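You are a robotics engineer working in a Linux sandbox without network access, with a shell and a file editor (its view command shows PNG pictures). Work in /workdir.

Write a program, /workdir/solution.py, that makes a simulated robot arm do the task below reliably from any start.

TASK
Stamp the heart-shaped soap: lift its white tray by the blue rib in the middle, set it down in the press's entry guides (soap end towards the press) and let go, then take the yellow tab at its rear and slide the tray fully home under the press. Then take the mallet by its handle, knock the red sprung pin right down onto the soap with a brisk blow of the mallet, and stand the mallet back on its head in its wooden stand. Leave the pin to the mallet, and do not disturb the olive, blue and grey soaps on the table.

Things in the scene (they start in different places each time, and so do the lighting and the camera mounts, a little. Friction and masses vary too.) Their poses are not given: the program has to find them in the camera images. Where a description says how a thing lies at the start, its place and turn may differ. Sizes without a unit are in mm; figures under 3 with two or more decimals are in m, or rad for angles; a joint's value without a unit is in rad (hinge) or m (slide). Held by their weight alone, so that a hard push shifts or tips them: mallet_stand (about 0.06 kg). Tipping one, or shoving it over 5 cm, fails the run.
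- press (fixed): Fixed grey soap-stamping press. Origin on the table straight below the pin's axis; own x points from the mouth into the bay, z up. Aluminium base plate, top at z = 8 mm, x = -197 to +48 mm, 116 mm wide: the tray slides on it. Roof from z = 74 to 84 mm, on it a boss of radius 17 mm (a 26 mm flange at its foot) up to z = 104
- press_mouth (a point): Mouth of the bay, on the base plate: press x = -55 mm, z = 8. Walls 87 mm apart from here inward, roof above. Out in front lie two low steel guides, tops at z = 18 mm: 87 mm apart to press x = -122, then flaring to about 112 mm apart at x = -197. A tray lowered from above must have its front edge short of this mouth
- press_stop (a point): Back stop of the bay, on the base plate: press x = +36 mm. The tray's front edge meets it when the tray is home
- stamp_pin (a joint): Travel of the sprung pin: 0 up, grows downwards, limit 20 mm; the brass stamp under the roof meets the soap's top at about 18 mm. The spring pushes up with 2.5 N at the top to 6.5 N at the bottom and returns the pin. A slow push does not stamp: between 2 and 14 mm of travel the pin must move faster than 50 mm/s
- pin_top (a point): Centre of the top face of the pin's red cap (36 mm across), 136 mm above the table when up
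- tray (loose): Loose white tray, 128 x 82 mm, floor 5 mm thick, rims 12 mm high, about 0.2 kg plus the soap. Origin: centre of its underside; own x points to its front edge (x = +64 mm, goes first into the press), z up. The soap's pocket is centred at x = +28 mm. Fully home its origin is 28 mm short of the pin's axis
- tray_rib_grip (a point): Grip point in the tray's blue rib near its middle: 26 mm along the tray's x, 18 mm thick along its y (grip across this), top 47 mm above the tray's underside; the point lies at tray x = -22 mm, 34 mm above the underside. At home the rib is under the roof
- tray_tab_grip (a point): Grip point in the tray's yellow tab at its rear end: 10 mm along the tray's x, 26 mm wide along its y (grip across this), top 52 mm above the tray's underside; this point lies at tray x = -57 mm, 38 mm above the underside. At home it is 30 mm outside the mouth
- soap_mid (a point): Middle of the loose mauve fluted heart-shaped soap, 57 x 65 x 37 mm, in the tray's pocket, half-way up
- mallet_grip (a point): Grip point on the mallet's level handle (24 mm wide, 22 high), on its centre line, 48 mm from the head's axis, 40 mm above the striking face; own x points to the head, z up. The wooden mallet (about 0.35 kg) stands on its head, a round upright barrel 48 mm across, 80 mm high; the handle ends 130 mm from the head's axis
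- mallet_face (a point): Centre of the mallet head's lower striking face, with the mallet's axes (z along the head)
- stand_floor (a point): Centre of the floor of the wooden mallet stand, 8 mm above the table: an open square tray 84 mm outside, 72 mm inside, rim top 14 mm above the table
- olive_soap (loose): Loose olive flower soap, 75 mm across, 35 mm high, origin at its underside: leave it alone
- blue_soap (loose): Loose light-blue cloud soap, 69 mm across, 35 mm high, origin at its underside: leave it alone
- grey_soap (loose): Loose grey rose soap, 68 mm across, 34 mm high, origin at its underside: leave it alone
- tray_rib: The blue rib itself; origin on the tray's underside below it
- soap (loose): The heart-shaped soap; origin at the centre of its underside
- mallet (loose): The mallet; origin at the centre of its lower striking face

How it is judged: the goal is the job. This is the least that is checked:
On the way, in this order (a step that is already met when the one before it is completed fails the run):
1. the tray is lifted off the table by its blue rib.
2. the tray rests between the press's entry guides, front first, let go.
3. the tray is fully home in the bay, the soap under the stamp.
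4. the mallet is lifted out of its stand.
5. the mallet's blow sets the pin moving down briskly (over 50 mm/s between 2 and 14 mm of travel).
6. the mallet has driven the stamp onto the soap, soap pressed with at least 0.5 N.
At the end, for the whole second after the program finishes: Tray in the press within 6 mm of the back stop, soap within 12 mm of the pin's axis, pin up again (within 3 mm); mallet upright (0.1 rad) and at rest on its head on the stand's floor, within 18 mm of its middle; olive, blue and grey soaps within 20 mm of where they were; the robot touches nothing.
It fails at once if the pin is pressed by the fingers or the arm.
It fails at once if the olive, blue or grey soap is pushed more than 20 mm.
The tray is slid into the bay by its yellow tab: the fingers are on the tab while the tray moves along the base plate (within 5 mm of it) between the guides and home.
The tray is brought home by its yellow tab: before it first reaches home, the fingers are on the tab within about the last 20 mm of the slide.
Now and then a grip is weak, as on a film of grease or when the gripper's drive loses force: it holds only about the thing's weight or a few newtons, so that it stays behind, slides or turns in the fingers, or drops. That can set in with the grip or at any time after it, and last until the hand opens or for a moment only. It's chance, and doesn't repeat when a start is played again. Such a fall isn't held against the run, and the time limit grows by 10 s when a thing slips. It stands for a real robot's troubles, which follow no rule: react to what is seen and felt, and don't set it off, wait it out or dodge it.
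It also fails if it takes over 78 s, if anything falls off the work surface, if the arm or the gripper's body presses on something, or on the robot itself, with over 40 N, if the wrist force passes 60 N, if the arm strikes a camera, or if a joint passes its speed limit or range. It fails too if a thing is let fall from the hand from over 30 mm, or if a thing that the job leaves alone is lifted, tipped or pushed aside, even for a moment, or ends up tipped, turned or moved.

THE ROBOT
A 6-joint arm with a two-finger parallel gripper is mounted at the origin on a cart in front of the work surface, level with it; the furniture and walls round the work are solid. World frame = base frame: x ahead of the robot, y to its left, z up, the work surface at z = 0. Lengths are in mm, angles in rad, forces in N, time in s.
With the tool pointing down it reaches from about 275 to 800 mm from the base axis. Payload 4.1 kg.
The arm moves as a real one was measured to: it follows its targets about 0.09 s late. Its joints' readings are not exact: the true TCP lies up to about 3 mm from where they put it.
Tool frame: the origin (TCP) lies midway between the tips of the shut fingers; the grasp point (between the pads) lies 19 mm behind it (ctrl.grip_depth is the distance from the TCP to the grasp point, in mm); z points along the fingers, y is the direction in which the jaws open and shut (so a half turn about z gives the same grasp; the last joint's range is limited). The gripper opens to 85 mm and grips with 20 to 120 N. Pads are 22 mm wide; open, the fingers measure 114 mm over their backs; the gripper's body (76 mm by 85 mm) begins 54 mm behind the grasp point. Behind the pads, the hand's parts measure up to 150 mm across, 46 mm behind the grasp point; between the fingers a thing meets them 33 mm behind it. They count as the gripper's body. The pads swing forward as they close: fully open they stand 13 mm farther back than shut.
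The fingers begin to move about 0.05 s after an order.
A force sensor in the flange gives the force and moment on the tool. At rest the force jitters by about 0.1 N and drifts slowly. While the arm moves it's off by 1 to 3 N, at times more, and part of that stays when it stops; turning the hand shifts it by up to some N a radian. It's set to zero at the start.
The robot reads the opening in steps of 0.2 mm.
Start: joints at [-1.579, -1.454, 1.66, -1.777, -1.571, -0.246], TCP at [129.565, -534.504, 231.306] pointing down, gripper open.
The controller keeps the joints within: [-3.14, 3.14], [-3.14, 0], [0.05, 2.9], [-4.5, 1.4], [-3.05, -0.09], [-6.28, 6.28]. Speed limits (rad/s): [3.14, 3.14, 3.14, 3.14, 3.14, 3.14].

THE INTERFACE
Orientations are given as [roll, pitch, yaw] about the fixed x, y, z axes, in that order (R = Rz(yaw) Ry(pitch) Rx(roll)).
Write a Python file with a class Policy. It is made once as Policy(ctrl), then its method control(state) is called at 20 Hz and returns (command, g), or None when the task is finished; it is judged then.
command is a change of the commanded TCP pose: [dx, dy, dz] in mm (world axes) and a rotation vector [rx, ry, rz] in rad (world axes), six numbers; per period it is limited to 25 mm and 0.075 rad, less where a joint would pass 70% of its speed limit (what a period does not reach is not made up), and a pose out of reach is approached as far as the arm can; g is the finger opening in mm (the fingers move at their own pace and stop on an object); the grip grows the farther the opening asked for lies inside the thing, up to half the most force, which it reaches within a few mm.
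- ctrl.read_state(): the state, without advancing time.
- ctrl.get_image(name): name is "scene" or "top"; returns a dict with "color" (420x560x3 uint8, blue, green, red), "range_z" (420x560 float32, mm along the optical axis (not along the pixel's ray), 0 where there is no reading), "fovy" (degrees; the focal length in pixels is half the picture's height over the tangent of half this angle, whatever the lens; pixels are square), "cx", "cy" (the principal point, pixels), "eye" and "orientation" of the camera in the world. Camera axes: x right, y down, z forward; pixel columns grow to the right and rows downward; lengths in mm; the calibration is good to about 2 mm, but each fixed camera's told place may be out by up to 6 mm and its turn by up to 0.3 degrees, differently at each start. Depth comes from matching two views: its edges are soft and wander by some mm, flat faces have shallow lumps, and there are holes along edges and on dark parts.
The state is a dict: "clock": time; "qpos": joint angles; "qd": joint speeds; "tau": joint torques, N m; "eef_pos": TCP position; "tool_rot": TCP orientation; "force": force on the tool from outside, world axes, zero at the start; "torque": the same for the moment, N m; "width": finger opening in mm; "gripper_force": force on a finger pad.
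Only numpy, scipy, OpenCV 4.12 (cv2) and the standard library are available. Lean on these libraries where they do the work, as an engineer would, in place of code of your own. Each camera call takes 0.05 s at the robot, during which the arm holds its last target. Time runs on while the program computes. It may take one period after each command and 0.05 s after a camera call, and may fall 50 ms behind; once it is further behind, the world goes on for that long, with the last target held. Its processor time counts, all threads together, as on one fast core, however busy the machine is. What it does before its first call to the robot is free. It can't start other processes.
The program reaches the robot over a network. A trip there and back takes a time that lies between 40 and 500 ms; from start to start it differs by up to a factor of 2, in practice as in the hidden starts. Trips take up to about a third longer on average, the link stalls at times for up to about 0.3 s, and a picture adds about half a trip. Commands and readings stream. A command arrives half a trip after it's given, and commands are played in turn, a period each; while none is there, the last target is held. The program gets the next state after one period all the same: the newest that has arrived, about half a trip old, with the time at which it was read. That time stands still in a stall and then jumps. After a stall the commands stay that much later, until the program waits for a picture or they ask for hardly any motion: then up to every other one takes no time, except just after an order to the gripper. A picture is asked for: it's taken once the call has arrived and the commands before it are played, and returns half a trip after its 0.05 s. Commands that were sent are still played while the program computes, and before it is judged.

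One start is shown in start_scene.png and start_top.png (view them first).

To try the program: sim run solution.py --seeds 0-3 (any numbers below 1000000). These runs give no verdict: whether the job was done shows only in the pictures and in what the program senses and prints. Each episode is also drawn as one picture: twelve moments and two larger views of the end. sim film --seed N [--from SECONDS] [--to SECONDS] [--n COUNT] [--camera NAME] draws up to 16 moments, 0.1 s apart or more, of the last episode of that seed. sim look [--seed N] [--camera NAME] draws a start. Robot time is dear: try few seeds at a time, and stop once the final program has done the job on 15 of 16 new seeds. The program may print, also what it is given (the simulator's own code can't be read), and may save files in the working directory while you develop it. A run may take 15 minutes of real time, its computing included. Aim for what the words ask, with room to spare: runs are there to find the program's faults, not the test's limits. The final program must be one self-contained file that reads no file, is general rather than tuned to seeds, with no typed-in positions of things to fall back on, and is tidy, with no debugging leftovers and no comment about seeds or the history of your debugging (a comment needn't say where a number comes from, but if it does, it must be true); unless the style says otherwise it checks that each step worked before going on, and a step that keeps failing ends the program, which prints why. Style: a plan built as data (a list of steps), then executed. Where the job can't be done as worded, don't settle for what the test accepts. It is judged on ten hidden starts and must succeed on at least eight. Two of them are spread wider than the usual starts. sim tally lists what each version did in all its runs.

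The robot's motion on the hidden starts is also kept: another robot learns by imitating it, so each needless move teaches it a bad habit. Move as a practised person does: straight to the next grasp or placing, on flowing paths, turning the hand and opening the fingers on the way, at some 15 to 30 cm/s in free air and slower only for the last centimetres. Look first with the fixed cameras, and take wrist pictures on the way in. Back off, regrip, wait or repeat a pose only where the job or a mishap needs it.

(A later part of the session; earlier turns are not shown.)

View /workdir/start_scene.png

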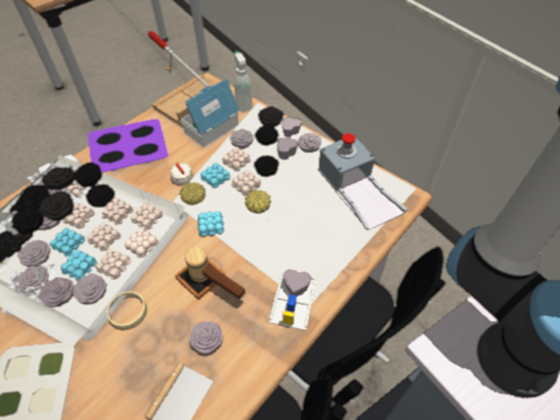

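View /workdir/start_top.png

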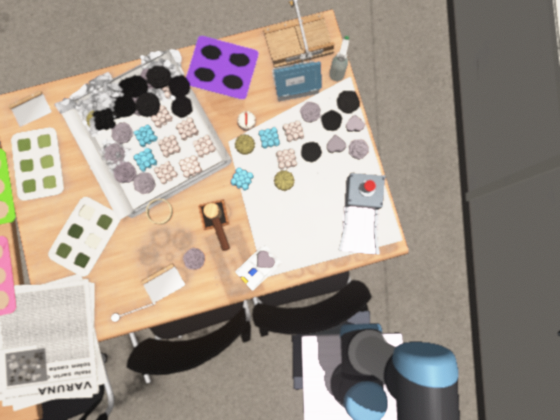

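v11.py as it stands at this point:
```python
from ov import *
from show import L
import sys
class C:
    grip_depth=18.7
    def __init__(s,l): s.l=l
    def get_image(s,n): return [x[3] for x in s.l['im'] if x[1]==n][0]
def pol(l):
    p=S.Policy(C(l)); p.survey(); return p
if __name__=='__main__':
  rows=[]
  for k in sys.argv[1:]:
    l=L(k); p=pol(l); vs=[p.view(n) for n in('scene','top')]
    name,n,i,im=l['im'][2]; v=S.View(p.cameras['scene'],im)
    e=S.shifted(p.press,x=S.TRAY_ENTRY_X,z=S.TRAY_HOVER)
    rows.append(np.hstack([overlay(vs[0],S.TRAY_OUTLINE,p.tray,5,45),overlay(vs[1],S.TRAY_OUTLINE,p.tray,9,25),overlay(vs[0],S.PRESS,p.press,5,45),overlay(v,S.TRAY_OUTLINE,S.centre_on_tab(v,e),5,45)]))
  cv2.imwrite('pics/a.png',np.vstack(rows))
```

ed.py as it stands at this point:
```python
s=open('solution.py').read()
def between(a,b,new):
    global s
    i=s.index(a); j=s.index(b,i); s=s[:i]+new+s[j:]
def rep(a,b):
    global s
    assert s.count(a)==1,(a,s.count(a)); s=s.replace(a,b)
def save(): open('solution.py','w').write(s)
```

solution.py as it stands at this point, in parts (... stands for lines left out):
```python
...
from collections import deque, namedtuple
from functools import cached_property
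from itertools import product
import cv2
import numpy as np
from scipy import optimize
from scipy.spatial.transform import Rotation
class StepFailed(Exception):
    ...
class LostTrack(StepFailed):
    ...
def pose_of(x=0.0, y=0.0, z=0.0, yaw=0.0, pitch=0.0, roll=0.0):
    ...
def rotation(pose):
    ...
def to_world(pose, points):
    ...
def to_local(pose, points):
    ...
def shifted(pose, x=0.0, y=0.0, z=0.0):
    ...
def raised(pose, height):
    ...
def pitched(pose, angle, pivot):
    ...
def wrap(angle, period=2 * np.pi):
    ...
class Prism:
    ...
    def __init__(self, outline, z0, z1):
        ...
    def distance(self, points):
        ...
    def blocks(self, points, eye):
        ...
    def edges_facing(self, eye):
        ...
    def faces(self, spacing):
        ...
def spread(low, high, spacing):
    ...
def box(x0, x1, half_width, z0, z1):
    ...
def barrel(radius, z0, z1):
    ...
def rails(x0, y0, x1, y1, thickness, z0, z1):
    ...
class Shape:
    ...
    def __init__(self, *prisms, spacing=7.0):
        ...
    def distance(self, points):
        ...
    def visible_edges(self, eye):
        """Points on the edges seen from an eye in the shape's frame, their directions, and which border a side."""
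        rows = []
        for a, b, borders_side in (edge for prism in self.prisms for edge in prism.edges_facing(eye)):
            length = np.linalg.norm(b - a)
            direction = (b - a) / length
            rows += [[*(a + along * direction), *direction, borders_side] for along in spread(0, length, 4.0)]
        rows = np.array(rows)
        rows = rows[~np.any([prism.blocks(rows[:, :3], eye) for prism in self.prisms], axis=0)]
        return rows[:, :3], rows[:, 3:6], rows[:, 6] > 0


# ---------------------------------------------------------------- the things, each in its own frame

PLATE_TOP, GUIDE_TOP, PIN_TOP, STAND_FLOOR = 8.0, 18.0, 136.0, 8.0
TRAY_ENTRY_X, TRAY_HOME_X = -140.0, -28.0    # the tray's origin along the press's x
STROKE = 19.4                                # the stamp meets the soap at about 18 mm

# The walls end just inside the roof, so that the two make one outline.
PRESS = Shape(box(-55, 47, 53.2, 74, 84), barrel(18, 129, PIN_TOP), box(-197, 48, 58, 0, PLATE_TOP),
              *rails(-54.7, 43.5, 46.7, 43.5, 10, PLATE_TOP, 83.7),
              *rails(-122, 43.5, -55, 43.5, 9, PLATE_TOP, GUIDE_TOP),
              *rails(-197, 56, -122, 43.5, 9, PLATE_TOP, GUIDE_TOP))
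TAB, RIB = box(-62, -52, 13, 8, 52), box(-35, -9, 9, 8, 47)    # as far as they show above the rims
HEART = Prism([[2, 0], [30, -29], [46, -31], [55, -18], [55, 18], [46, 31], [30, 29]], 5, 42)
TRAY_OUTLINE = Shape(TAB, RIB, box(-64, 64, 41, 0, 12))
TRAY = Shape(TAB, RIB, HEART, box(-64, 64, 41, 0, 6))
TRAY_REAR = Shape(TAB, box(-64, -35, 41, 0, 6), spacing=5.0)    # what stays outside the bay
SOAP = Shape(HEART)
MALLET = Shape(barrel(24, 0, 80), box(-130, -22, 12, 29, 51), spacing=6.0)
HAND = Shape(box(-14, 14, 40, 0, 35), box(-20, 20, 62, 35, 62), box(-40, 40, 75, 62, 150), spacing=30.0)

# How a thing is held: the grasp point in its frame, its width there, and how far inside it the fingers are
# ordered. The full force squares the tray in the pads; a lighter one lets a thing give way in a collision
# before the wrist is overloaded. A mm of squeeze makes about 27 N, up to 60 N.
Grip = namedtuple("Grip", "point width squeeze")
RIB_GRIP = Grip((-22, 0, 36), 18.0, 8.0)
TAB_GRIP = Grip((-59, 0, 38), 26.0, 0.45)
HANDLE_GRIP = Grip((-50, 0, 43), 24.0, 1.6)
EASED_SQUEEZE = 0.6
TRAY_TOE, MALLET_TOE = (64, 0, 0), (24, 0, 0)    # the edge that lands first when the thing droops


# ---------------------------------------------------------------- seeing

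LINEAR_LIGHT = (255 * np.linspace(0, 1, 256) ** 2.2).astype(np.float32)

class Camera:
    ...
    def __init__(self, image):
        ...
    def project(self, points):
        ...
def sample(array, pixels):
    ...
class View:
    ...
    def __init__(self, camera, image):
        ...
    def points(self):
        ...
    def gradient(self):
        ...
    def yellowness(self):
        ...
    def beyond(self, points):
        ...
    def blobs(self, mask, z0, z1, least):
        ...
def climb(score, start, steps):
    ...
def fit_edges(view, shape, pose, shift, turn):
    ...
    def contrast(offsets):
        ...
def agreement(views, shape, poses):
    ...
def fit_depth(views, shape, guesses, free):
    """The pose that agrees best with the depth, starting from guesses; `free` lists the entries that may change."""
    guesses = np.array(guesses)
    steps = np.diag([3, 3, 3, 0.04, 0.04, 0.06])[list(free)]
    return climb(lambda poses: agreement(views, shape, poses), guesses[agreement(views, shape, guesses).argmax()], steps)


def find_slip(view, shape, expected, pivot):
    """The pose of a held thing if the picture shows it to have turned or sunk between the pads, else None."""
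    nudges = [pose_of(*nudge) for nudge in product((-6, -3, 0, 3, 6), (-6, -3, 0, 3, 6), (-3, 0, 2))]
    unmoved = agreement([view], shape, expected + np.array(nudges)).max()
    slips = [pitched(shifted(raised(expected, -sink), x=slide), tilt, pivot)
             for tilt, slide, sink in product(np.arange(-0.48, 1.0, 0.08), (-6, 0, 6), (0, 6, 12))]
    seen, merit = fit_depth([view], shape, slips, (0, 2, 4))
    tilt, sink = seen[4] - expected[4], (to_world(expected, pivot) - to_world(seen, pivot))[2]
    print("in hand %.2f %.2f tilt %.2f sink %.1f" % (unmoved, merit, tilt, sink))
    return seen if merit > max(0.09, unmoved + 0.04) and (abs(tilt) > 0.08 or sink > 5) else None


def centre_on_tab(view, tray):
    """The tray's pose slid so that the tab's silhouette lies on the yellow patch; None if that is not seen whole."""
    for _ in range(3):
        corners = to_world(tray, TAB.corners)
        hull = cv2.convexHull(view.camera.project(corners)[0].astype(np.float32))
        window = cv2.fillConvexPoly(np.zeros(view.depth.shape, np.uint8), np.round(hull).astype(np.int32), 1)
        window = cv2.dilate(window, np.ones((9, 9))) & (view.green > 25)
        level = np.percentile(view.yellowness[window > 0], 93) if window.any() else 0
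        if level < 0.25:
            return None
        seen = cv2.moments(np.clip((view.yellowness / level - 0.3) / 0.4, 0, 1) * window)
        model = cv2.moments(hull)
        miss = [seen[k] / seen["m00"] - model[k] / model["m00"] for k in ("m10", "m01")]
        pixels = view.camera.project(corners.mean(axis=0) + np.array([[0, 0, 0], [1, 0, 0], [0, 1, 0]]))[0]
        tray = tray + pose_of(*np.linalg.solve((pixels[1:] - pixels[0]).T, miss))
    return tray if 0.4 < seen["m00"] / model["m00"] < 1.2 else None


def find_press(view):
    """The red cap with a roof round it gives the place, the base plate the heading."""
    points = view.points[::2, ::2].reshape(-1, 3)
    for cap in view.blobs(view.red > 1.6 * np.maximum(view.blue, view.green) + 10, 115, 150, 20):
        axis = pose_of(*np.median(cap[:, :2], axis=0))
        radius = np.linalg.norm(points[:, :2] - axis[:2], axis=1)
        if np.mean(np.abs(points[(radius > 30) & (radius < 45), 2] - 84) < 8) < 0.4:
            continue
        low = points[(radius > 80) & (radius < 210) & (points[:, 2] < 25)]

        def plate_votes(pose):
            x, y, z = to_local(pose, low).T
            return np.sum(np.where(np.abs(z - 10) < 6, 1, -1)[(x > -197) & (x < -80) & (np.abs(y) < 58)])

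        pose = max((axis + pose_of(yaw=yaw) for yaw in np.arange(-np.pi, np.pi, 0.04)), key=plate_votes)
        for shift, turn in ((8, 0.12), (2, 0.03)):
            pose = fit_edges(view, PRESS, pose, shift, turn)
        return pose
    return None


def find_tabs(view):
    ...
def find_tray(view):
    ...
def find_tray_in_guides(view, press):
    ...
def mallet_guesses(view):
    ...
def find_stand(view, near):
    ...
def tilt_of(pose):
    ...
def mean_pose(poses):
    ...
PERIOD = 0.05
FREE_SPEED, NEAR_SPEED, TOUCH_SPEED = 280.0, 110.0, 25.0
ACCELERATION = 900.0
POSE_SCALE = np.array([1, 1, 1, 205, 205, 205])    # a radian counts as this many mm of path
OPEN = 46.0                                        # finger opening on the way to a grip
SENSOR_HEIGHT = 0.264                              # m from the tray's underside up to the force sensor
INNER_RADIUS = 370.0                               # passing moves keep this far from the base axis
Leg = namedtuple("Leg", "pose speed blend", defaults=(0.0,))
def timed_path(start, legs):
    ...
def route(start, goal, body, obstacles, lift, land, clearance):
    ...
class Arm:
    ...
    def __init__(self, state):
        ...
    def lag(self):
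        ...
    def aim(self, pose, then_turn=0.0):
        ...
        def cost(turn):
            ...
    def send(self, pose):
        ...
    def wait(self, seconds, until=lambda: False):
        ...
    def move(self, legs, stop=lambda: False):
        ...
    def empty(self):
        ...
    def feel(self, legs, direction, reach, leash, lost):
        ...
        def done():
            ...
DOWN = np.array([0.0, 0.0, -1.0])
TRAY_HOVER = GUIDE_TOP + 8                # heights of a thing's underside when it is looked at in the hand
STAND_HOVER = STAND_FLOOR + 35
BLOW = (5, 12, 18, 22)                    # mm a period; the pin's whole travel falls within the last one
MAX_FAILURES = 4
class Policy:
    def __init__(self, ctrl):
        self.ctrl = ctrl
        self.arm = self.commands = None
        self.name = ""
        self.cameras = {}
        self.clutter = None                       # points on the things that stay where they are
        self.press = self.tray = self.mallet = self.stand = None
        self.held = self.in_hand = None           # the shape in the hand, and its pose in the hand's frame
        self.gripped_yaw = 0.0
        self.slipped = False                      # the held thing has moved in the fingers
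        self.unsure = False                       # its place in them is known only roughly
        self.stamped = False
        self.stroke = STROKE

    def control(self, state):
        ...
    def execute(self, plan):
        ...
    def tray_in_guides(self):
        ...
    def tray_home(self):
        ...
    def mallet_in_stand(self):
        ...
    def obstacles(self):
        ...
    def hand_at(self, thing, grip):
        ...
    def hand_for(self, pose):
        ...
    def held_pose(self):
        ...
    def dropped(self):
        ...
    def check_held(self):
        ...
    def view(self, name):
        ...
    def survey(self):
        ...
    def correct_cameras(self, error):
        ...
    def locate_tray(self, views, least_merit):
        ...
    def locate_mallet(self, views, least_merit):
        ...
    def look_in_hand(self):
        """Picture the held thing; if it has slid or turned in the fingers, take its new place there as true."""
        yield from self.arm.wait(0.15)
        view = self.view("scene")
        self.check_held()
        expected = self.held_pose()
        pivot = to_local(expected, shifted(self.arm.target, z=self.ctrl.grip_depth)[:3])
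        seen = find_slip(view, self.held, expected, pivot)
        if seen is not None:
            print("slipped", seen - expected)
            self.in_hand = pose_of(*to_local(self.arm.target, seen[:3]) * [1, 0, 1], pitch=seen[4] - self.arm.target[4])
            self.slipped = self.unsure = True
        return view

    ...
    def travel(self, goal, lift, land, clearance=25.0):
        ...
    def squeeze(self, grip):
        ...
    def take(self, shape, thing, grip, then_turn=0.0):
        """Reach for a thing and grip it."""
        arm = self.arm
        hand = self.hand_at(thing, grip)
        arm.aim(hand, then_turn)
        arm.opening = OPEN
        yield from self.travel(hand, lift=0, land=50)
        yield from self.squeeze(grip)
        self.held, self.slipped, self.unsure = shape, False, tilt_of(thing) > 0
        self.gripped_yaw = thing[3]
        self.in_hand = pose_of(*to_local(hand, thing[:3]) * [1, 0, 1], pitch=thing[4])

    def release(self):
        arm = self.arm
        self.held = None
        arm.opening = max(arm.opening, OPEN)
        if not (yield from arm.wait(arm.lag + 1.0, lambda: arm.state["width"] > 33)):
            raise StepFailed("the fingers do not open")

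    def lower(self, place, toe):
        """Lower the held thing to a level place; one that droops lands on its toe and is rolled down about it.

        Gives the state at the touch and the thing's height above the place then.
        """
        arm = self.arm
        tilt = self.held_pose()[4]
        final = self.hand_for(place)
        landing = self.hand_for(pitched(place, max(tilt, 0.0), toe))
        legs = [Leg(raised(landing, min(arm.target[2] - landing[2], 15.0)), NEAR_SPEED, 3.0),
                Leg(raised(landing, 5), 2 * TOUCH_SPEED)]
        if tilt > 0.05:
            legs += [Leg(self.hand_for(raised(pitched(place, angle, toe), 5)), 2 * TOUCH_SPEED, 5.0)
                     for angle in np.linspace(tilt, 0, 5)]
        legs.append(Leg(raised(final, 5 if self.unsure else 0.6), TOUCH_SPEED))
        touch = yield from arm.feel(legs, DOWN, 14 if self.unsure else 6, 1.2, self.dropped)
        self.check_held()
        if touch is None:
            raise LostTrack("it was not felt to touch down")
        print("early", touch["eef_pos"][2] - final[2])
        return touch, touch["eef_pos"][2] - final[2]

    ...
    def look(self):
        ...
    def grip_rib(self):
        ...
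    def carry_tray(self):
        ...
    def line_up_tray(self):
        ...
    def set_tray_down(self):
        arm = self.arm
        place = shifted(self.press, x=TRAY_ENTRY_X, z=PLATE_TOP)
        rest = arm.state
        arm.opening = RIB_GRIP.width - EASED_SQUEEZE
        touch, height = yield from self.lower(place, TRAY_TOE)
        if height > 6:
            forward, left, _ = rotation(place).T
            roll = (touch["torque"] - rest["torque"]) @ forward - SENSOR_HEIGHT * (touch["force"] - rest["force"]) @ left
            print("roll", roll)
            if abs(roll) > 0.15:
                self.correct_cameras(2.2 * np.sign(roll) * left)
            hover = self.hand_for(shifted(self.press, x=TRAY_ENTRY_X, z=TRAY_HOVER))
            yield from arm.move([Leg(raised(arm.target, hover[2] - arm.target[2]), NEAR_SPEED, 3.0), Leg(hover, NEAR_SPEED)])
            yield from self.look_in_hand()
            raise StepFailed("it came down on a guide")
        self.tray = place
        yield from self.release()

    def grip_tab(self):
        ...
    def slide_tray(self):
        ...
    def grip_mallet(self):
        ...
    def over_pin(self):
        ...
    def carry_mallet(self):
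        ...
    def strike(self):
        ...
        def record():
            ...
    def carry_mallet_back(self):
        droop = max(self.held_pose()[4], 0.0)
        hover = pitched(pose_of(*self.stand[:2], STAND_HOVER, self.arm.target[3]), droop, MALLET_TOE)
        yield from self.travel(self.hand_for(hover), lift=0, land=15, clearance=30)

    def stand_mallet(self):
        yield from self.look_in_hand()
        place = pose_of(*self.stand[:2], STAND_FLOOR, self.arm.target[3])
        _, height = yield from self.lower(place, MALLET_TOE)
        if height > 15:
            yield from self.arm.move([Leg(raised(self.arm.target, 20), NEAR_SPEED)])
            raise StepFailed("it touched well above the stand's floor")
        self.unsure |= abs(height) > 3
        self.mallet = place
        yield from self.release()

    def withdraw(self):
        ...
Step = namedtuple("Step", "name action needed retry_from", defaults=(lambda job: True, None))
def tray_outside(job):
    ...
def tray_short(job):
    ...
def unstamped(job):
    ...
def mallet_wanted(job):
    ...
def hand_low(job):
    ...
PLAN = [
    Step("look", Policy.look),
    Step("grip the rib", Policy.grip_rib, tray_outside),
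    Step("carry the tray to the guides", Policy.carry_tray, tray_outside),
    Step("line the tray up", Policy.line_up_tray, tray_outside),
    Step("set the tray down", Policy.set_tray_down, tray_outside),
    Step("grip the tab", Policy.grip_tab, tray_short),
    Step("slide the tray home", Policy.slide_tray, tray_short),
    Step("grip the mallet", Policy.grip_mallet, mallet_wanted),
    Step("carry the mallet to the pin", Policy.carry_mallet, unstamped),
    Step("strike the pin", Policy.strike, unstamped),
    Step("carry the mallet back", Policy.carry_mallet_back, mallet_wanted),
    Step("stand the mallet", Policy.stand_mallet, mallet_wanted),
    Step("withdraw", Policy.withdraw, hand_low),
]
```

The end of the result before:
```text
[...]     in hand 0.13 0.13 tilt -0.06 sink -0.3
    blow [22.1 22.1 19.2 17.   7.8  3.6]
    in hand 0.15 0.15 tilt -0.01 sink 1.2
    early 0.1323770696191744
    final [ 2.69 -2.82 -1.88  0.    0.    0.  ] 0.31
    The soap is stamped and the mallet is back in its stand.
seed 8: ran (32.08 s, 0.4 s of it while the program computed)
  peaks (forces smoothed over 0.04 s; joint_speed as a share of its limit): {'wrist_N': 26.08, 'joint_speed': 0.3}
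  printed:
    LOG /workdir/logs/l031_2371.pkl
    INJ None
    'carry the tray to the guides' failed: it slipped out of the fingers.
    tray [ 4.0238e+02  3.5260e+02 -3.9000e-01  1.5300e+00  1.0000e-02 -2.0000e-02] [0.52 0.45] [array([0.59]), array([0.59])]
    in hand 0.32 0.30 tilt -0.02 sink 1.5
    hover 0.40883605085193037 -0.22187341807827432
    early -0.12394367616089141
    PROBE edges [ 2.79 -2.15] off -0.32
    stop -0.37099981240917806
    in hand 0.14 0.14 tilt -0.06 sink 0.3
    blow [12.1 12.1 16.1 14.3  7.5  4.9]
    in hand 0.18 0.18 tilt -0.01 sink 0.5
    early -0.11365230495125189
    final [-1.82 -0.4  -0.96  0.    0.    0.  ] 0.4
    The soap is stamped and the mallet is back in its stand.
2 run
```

```bash
cd /workdir; cat > v15.py <<'E'
from v11 import *
np.set_printoptions(precision=2,suppress=True,linewidth=220)
# true lateral offset of tray from channel centre at the hover picture = probe offset + applied correction
TR={'000':-2.13,'001':.94,'002':-.55,'003':-.17,'004':.37,'005':1.47,'018':-2.04+1.29,'022':-1.09-.02,'023':.31+4.98,'025':-.58-1.02,'028':-1.3+5.44,'026':2.4-5.59,'027':-1.71+3.96,'030':-1.19+.34}
def cases():
  for k,t in TR.items():
    l=L(k); p=pol(l); name,n,i,im=l['im'][3 if int(k)<6 else 2]; v=S.View(p.cameras['scene'],im); h=l['t'][i-1][2]
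    yield k,t,l,p,v,h
if __name__=='__main__':
  ims=[]
  for k,t,l,p,v,h in cases():
    e=S.shifted(S.pose_of(h[0],h[1],h[2]-17.3,p.press[3]),x=22)
    s=S.centre_on_tab(v,e); loc=S.to_local(p.press,s[:3]); v0=p.view('scene')
    d=S.fit_depth([v0],S.PRESS,[p.press],(0,1,2,3))[0]
    print(k,'err %.2f'%(loc[1]-t),'yaw %.1f'%(p.press[3]*57.3),p.press[:2],'depthfit',S.to_local(p.press,S.to_world(d,[-100,0,0])),'cam dz %.1f'%(p.cameras['scene'].eye[2]-l['im'][0][3]['eye'][2]))
    if k in('026','018','027'): ims.append(np.hstack([overlay(v0,S.PRESS,p.press,6,50,0),overlay(v0,S.PRESS,p.press,6,50),overlay(v,S.TRAY_OUTLINE,s,10,30)]))
  cv2.imwrite('pics/a.png',np.vstack(ims))
E
python3 v15.py
```

View /workdir/pics/a.png

```text
000 err -0.26 yaw -11.1 [620.49  14.32] depthfit [-98.10  -0.92  -0.94] cam dz -4.9
001 err 0.07 yaw 10.2 [643.22  51.51] depthfit [-101.11   -0.31   -1.24] cam dz 5.0
002 err 0.15 yaw -6.2 [597.12  45.05] depthfit [-101.56   -0.82   -0.83] cam dz 2.9
003 err 0.17 yaw -6.1 [634.59 -18.65] depthfit [-98.50   0.63  -0.75] cam dz -0.6
004 err -0.12 yaw -4.6 [551.70 113.27] depthfit [-100.11   -0.24   -0.92] cam dz -0.6
005 err -1.05 yaw -9.1 [613.18 -11.28] depthfit [-100.33   -0.85   -0.44] cam dz 4.0
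018 err 2.04 yaw -3.5 [622.52 -41.96] depthfit [-97.69  -1.08  -0.17] cam dz 7.0
022 err 1.09 yaw -9.5 [601.44 -19.39] depthfit [-97.15  -0.99  -0.10] cam dz 3.8
023 err -0.31 yaw -9.7 [630.63  47.53] depthfit [-99.07   0.53  -0.78] cam dz 1.4
025 err 0.58 yaw -9.3 [589.55  45.55] depthfit [-99.72  -0.60  -0.89] cam dz -4.8
028 err 1.30 yaw -1.8 [594.12 121.80] depthfit [-102.29   -0.78   -0.44] cam dz -2.8
026 err -2.40 yaw 8.3 [632.15 -67.13] depthfit [-97.63   0.38  -0.32] cam dz 4.7
027 err 1.71 yaw -2.7 [611.52  10.20] depthfit [-101.83   -0.12   -0.37] cam dz -1.2
030 err 1.19 yaw -6.3 [592.14 -46.78] depthfit [-99.63   0.08  -0.58] cam dz 2.4
```

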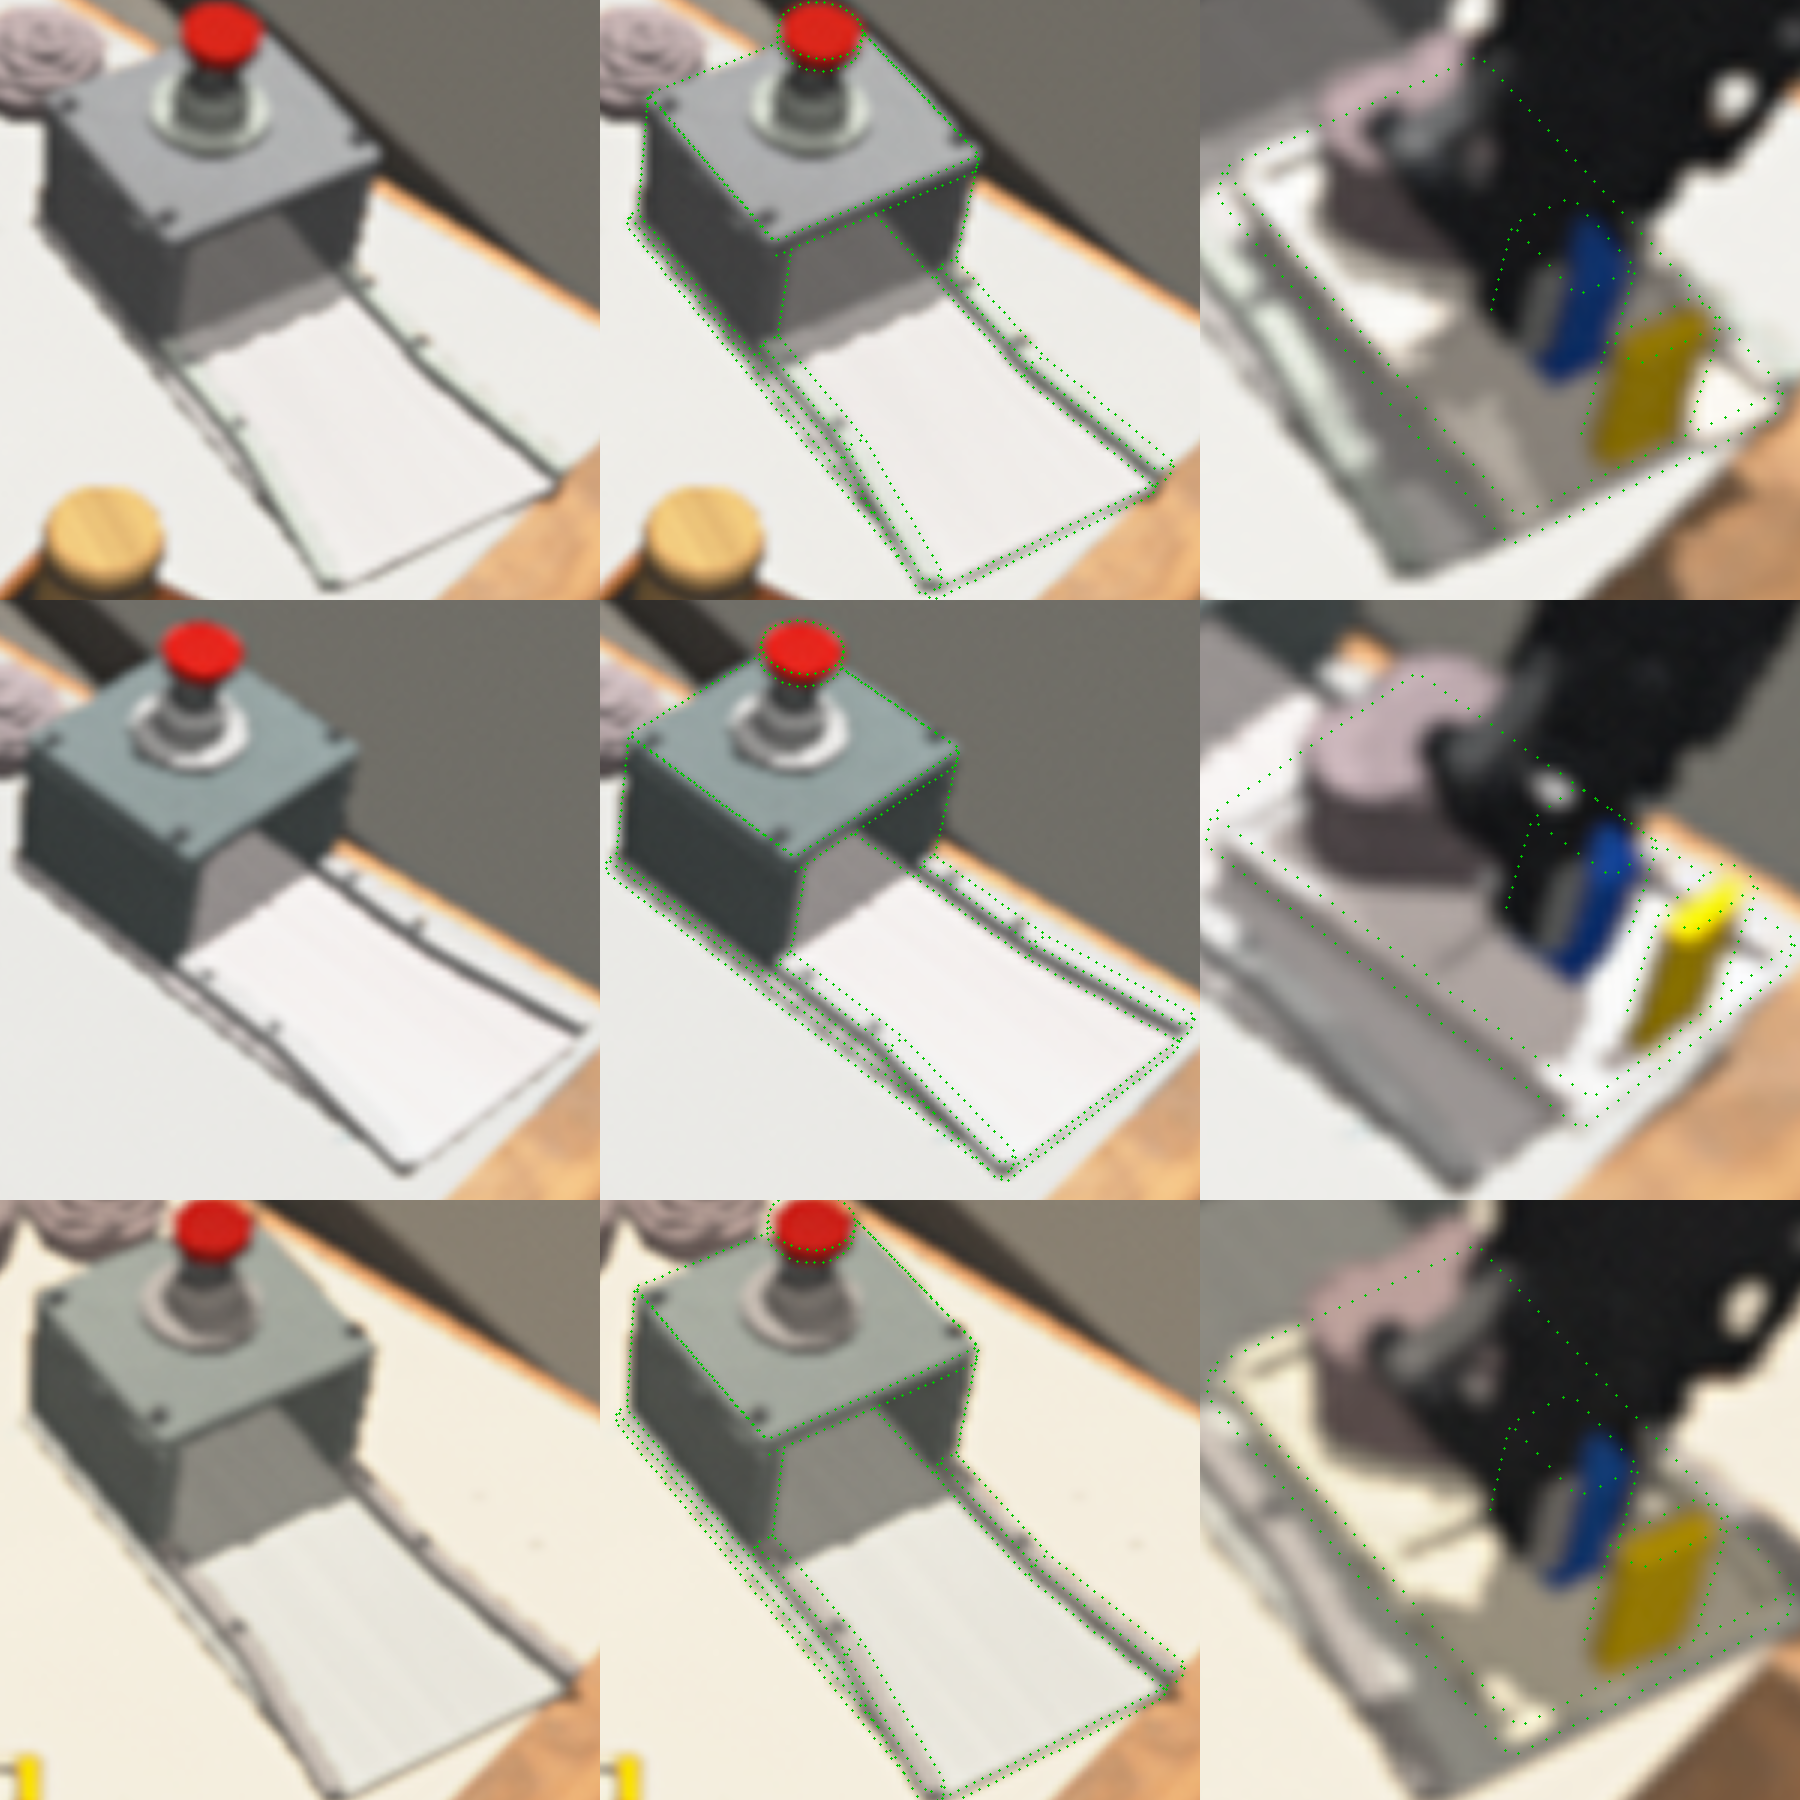

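```bash
cd /workdir; cat > v16.py <<'E'
from v15 import *
CS=list(cases())
def cen(view,tray,cov):
    for _ in range(3):
        corners=S.to_world(tray,S.TAB.corners); hull=cv2.convexHull(view.camera.project(corners)[0].astype(np.float32))
        window=cv2.fillConvexPoly(np.zeros(view.depth.shape,np.uint8),np.round(hull).astype(np.int32),1); window=cv2.dilate(window,np.ones((9,9)))&(view.green>25)
        level=np.percentile(view.yellowness[window>0],93); core=((view.yellowness>.6*level)&(window>0)).astype(np.uint8)
        w=cov(view,core,level)*cv2.dilate(core,np.ones((5,5)))
        seen=cv2.moments(w.astype(np.float32)); model=cv2.moments(hull)
        miss=[seen[k]/seen["m00"]-model[k]/model["m00"] for k in("m10","m01")]
        px=view.camera.project(corners.mean(axis=0)+np.array([[0,0,0],[1,0,0],[0,1,0]]))[0]
        tray=tray+S.pose_of(*np.linalg.solve((px[1:]-px[0]).T,miss))
    return tray,seen['m00']/model['m00']
def amp(g,lo,hi,k):
    def f(v,core,level):
        R,G,B=[(c/255)**g for c in(v.red,v.green,v.blue)]
        ring=(cv2.dilate(core,np.ones((9,9)))>0)&(cv2.dilate(core,np.ones((5,5)))==0)
        t=np.median((G/(B+1e-3))[ring]); a=G-t*B
        return np.clip((a/(cv2.dilate(a*core,np.ones((k,k)))+1e-3)-lo)/(hi-lo),0,1)
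    return f
def blue(g,lo,hi,k):
    def f(v,core,level):
        B=(v.blue/255)**g; by=np.percentile(B[core>0],30)
        return np.clip(((cv2.dilate(B,np.ones((k,k)))-B)/np.maximum(cv2.dilate(B,np.ones((k,k)))-by,1e-3)-lo)/(hi-lo),0,1)*(v.yellowness>.12*level)*(1-0)+0 if 0 else np.maximum(cv2.erode(core,np.ones((3,3))),np.clip(((cv2.dilate(B,np.ones((k,k)))-B)/np.maximum(cv2.dilate(B,np.ones((k,k)))-by,1e-3)-lo)/(hi-lo),0,1)*(v.yellowness>.15*level))
    return f
V={'ratio':lambda v,c,l:np.clip((v.yellowness/l-.3)/.4,0,1),'ratiolo':lambda v,c,l:np.clip((v.yellowness/l-.2)/.2,0,1)}
for g in(1,2.2):
  for k in(3,5):
    V[f'amp{g}/{k}']=amp(g,.3,.7,k); V[f'blue{g}/{k}']=blue(g,.3,.7,k+2)
for n,f in V.items():
    e=[];a=[]
    for k,t,l,p,v,h in CS:
        s,ar=cen(v,S.shifted(S.pose_of(h[0],h[1],h[2]-17.3,p.press[3]),x=22),f); e.append(S.to_local(p.press,s[:3])[1]-t); a.append(ar)
    print('%-10s'%n,np.array(e),'mean %.2f sd %.2f'%(np.mean(e),np.std(e)),'area %.2f %.2f'%(np.mean(a),np.std(a)))
print('open loop',np.array([t-0 for k,t,*_ in CS]))
E
python3 v16.py
```

```text
ratio      [-0.26  0.07  0.15  0.17 -0.12 -1.05  2.04  1.09 -0.31  0.58  1.30 -2.40  1.71  1.19] mean 0.30 sd 1.12 area 0.66 0.08
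ratiolo    [-0.01  0.69  0.32  0.19 -0.11 -0.99  2.12  1.11 -0.55  0.67  1.35 -2.33  1.73  1.14] mean 0.38 sd 1.12 area 0.81 0.10
amp1/3     [ 0.47  1.13  0.24  0.55  1.52 -0.81  1.61  1.45 -0.46  1.29  1.64 -0.21  2.28  1.32] mean 0.86 sd 0.88 area 1.02 0.08
blue1/3    [ 0.99  0.85 -0.89  1.00  0.47 -0.32  1.87  1.02 -0.56  0.81  2.30  1.33  1.32  0.76] mean 0.78 sd 0.85 area 0.77 0.06
amp1/5     [ 1.32  0.71  0.12  0.80  0.97  0.11  2.06  1.27 -0.42  1.90  1.60 -0.48  1.88  1.21] mean 0.93 sd 0.81 area 0.64 0.08
blue1/5    [ 0.88  1.00 -1.23  0.66  0.52 -0.48  1.83  0.88 -0.19  1.10  2.49  1.01  1.47  0.77] mean 0.76 sd 0.90 area 0.81 0.07
amp2.2/3   [ 1.32  1.36  0.09  0.61  2.42 -0.23  1.40  1.44 -0.42  2.25  1.66  1.37  2.45  1.53] mean 1.23 sd 0.88 area 1.13 0.09
blue2.2/3  [ 1.06  0.35 -0.98  0.65  0.28 -0.34  1.81  1.06 -0.28  1.10  2.37 -0.51  1.60  0.66] mean 0.63 sd 0.92 area 0.91 0.07
amp2.2/5   [ 3.55  2.63  0.34  1.45  5.15  2.42  1.49  1.41 -1.27  4.15  1.83  4.34  2.34  1.97] mean 2.27 sd 1.61 area 0.80 0.07
blue2.2/5  [ 0.74  0.49 -1.14  0.37  0.29 -0.40  1.78  0.92 -0.05  1.22  2.51 -0.81  1.79  0.80] mean 0.61 sd 0.99 area 0.93 0.08
open loop [-2.13  0.94 -0.55 -0.17  0.37  1.47 -0.75 -1.11  5.29 -1.60  4.14 -3.19  2.25 -0.85]
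```

```bash
cd /workdir; python3 - <<'E'
from ed import *
rep("TAB, RIB = box(-62, -52, 13, 8, 52), box(-35, -9, 9, 8, 47)    # as far as they show above the rims","TAB, RIB = box(-62, -52, 13, 5, 52), box(-35, -9, 9, 5, 47)")
between("def centre_on_tab(","def find_press",'''def centre_on_tab(view, tray):
    """The tray's pose slid so that the tab's silhouette lies on the yellow patch; None if that is not seen whole."""
    def grown(array, size):
        return cv2.dilate(array, np.ones((size, size)))

    for _ in range(3):
        corners = to_world(tray, TAB.corners)
        hull = cv2.convexHull(view.camera.project(corners)[0].astype(np.float32))
        window = cv2.fillConvexPoly(np.zeros(view.depth.shape, np.uint8), np.round(hull).astype(np.int32), 1)
        window = grown(window, 9) & (view.green > 25)
        level = np.percentile(view.yellowness[window > 0], 93) if window.any() else 0
        if level < 0.25:
            return None
        core = window & (view.yellowness > 0.6 * level)
        # Green in excess of the surroundings' tint tells how much of a pixel is tab, in light and in shadow alike.
        tint = np.median((view.green / (view.blue + 1))[grown(core, 9) > grown(core, 5)])
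        excess = view.green - np.float32(tint) * view.blue
        cover = np.clip((excess / (grown(excess * core, 3) + 1) - 0.3) / 0.4, 0, 1) * grown(core, 3)
        seen, model = cv2.moments(cover), cv2.moments(hull)
        if seen["m00"] < 5:
            return None
        miss = [seen[k] / seen["m00"] - model[k] / model["m00"] for k in ("m10", "m01")]
        pixels = view.camera.project(corners.mean(axis=0) + np.array([[0, 0, 0], [1, 0, 0], [0, 1, 0]]))[0]
        tray = tray + pose_of(*np.linalg.solve((pixels[1:] - pixels[0]).T, miss))
    return tray if 0.5 < seen["m00"] / model["m00"] < 1.3 else None


''')
between("def find_slip(","def centre_on_tab",'''def find_slip(view, shape, expected, pivot, grip):
    """The pose of a held thing if the picture shows it to have turned or sunk between the pads, else None."""
    slips = [pitched(shifted(raised(expected, -sink), x=slide), tilt, pivot)
             for tilt, slide, sink in product(np.arange(-0.48, 1.0, 0.06), (-10, -5, 0, 5, 10), (0, 4, 8, 12))]
    seen, merit = fit_depth([view], shape, slips, (0, 1, 2, 4))
    droop = (to_world(expected, grip.toe) - to_world(seen, grip.toe))[2]
    print("in hand %.2f tilt %.2f droop %.1f" % (merit, seen[4] - expected[4], droop))
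    return seen if merit > 0.09 and abs(droop) > grip.play else None


''')
between("# How a thing is held","EASED",'''# How a thing is held: the grasp point in its frame, its width there, and how far inside it the fingers are
# ordered. The full force squares the tray in the pads; a lighter one lets a thing give way in a collision
# before the wrist is overloaded. A mm of squeeze makes about 27 N, up to 60 N. The toe is the edge that lands
# first when the thing droops, and the play is how far the toe must seem to have moved to count as a slip.
Grip = namedtuple("Grip", "point width squeeze toe play", defaults=(None, None))
RIB_GRIP = Grip((-22, 0, 36), 18.0, 8.0, (64, 0, 0), 7.0)
TAB_GRIP = Grip((-59, 0, 38), 26.0, 0.45)
HANDLE_GRIP = Grip((-50, 0, 43), 24.0, 1.6, (24, 0, 0), 13.0)
''')
between("TRAY_TOE, MALLET_TOE","\n\n# ---","")
rep("find_slip(view, self.held, expected, pivot)","find_slip(view, self.held, expected, pivot, self.grip)")
rep("        self.held, self.slipped, self.unsure = shape, False,","        self.held, self.grip, self.slipped, self.unsure = shape, grip, False,")
rep("        self.held = self.in_hand = None           # the shape in the hand, and its pose in the hand's frame","        self.held = self.grip = None              # the shape in the hand, and how it is gripped\n        self.in_hand = None                       # its pose in the hand's frame")
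rep("    def lower(self, place, toe):","    def lower(self, place):")
rep("        tilt = self.held_pose()[4]\n","        tilt, toe = self.held_pose()[4], self.grip.toe\n")
rep("self.lower(place, TRAY_TOE)","self.lower(place)");rep("self.lower(place, MALLET_TOE)","self.lower(place)");rep("droop, MALLET_TOE","droop, self.grip.toe")
save()
s=open('inj.py').read().replace("place,toe","place"); open('inj.py','w').write(s)
E
python3 v15.py | cut -c1-16 | tr '\n' ' '; cat > v17.py <<'E'
from v11 import *
import glob,io,contextlib
for f in sorted(glob.glob('logs/l0[1-3]*')):
    k=f[6:-4]
    if int(k[:3])<14: continue
    l=L(k); p=pol(l); o=[]
    for name,n,i,im in l['im'][2:]:
        if not any(x in name for x in('line','strike','stand the')): continue
        v=S.View(p.cameras['scene'],im); h=l['t'][i-1][2]; g,sh=(S.RIB_GRIP,S.TRAY) if 'line' in name else (S.HANDLE_GRIP,S.MALLET)
        if sh is S.MALLET:
            pass
        e=S.shifted(S.raised(h,18.7),*-np.array(g.point)); b=io.StringIO()
        with contextlib.redirect_stdout(b): S.find_slip(v,sh,e,np.array(g.point),g)
        o.append(name[:5]+b.getvalue().strip()[7:])
    print(k,' | '.join(o))
E
OMP_NUM_THREADS=1 python3 v17.py
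```

```text
000 err 0.39 yaw 001 err -0.29 ya 002 err -0.51 ya 003 err -0.13 ya 004 err 0.23 yaw 005 err -0.98 ya 018 err 1.04 yaw 022 err 0.51 yaw 023 err -1.00 ya 025 err 0.79 yaw 028 err 0.90 yaw 026 err -2.34 ya 027 err 0.99 yaw 030 err 0.46 yaw 014_1842 line  0.39 tilt 0.01 droop 1.4 | strik 0.16 tilt -0.05 droop -3.5 | stand 0.21 tilt -0.04 droop -3.2
015_1844 line  0.34 tilt 0.03 droop 5.0 | strik 0.16 tilt -0.03 droop -1.2 | stand 0.18 tilt -0.01 droop -0.4
016_1882 line  0.32 tilt -0.04 droop -1.9 | strik 0.17 tilt -0.05 droop -2.8 | stand 0.23 tilt -0.06 droop -5.9
017_1890 line  0.30 tilt -0.00 droop 1.2 | strik 0.16 tilt -0.00 droop 3.9 | stand 0.18 tilt -0.03 droop -0.8
018_2097 line  0.30 tilt -0.01 droop -0.0 | strik 0.32 tilt -0.02 droop 1.1 | stand 0.40 tilt 0.02 droop 1.6
019_2095 line  0.29 tilt 0.01 droop 0.4 | strik 0.30 tilt 0.07 droop 10.1 | stand 0.30 tilt -0.01 droop 1.7
019_2098 line  0.37 tilt 0.03 droop 2.9 | strik 0.18 tilt -0.07 droop -6.1 | stand 0.22 tilt -0.07 droop -6.7
021_2104 line  0.33 tilt 0.06 droop 8.0 | strik 0.29 tilt 0.00 droop 1.6 | stand 0.17 tilt -0.02 droop -0.9
022_2139 line  0.28 tilt -0.03 droop -1.3 | strik 0.18 tilt -0.05 droop -3.7 | stand 0.25 tilt -0.03 droop -1.8
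023_2142 line  0.29 tilt -0.00 droop -0.2 | strik 0.16 tilt -0.01 droop 0.9 | stand 0.20 tilt -0.05 droop -4.3
024_2155 line  0.32 tilt -0.02 droop -0.7 | strik 0.21 tilt 0.00 droop 2.4 | stand 0.19 tilt -0.02 droop -2.4
025_2158 line  0.28 tilt -0.01 droop -1.3 | strik 0.24 tilt -0.01 droop 0.6 | stand 0.17 tilt 0.01 droop 3.9
026_2294 line  0.38 tilt 0.01 droop 0.7 | strik 0.24 tilt -0.05 droop -2.6 | stand 0.22 tilt -0.03 droop -2.3
027_2298 line  0.31 tilt -0.04 droop -3.4 | strik 0.30 tilt -0.01 droop 1.1 | stand 0.18 tilt -0.05 droop -4.5
028_2293 line  0.30 tilt -0.02 droop -2.1 | strik 0.32 tilt 0.07 droop 9.6 | stand 0.32 tilt 0.06 droop 7.1 | strik 0.31 tilt -0.01 droop 4.0 | stand 0.28 tilt -0.00 droop 1.4
029_2296 line  0.32 tilt 0.13 droop 13.9 | strik 0.34 tilt 0.01 droop 3.5 | stand 0.37 tilt -0.01 droop 0.8
030_2368 line  0.29 tilt 0.03 droop 4.2 | strik 0.13 tilt -0.05 droop -4.3 | stand 0.14 tilt -0.00 droop 2.0
031_2371 line  0.33 tilt -0.02 droop -0.5 | strik 0.15 tilt -0.06 droop -4.3 | stand 0.19 tilt -0.04 droop -3.6
```

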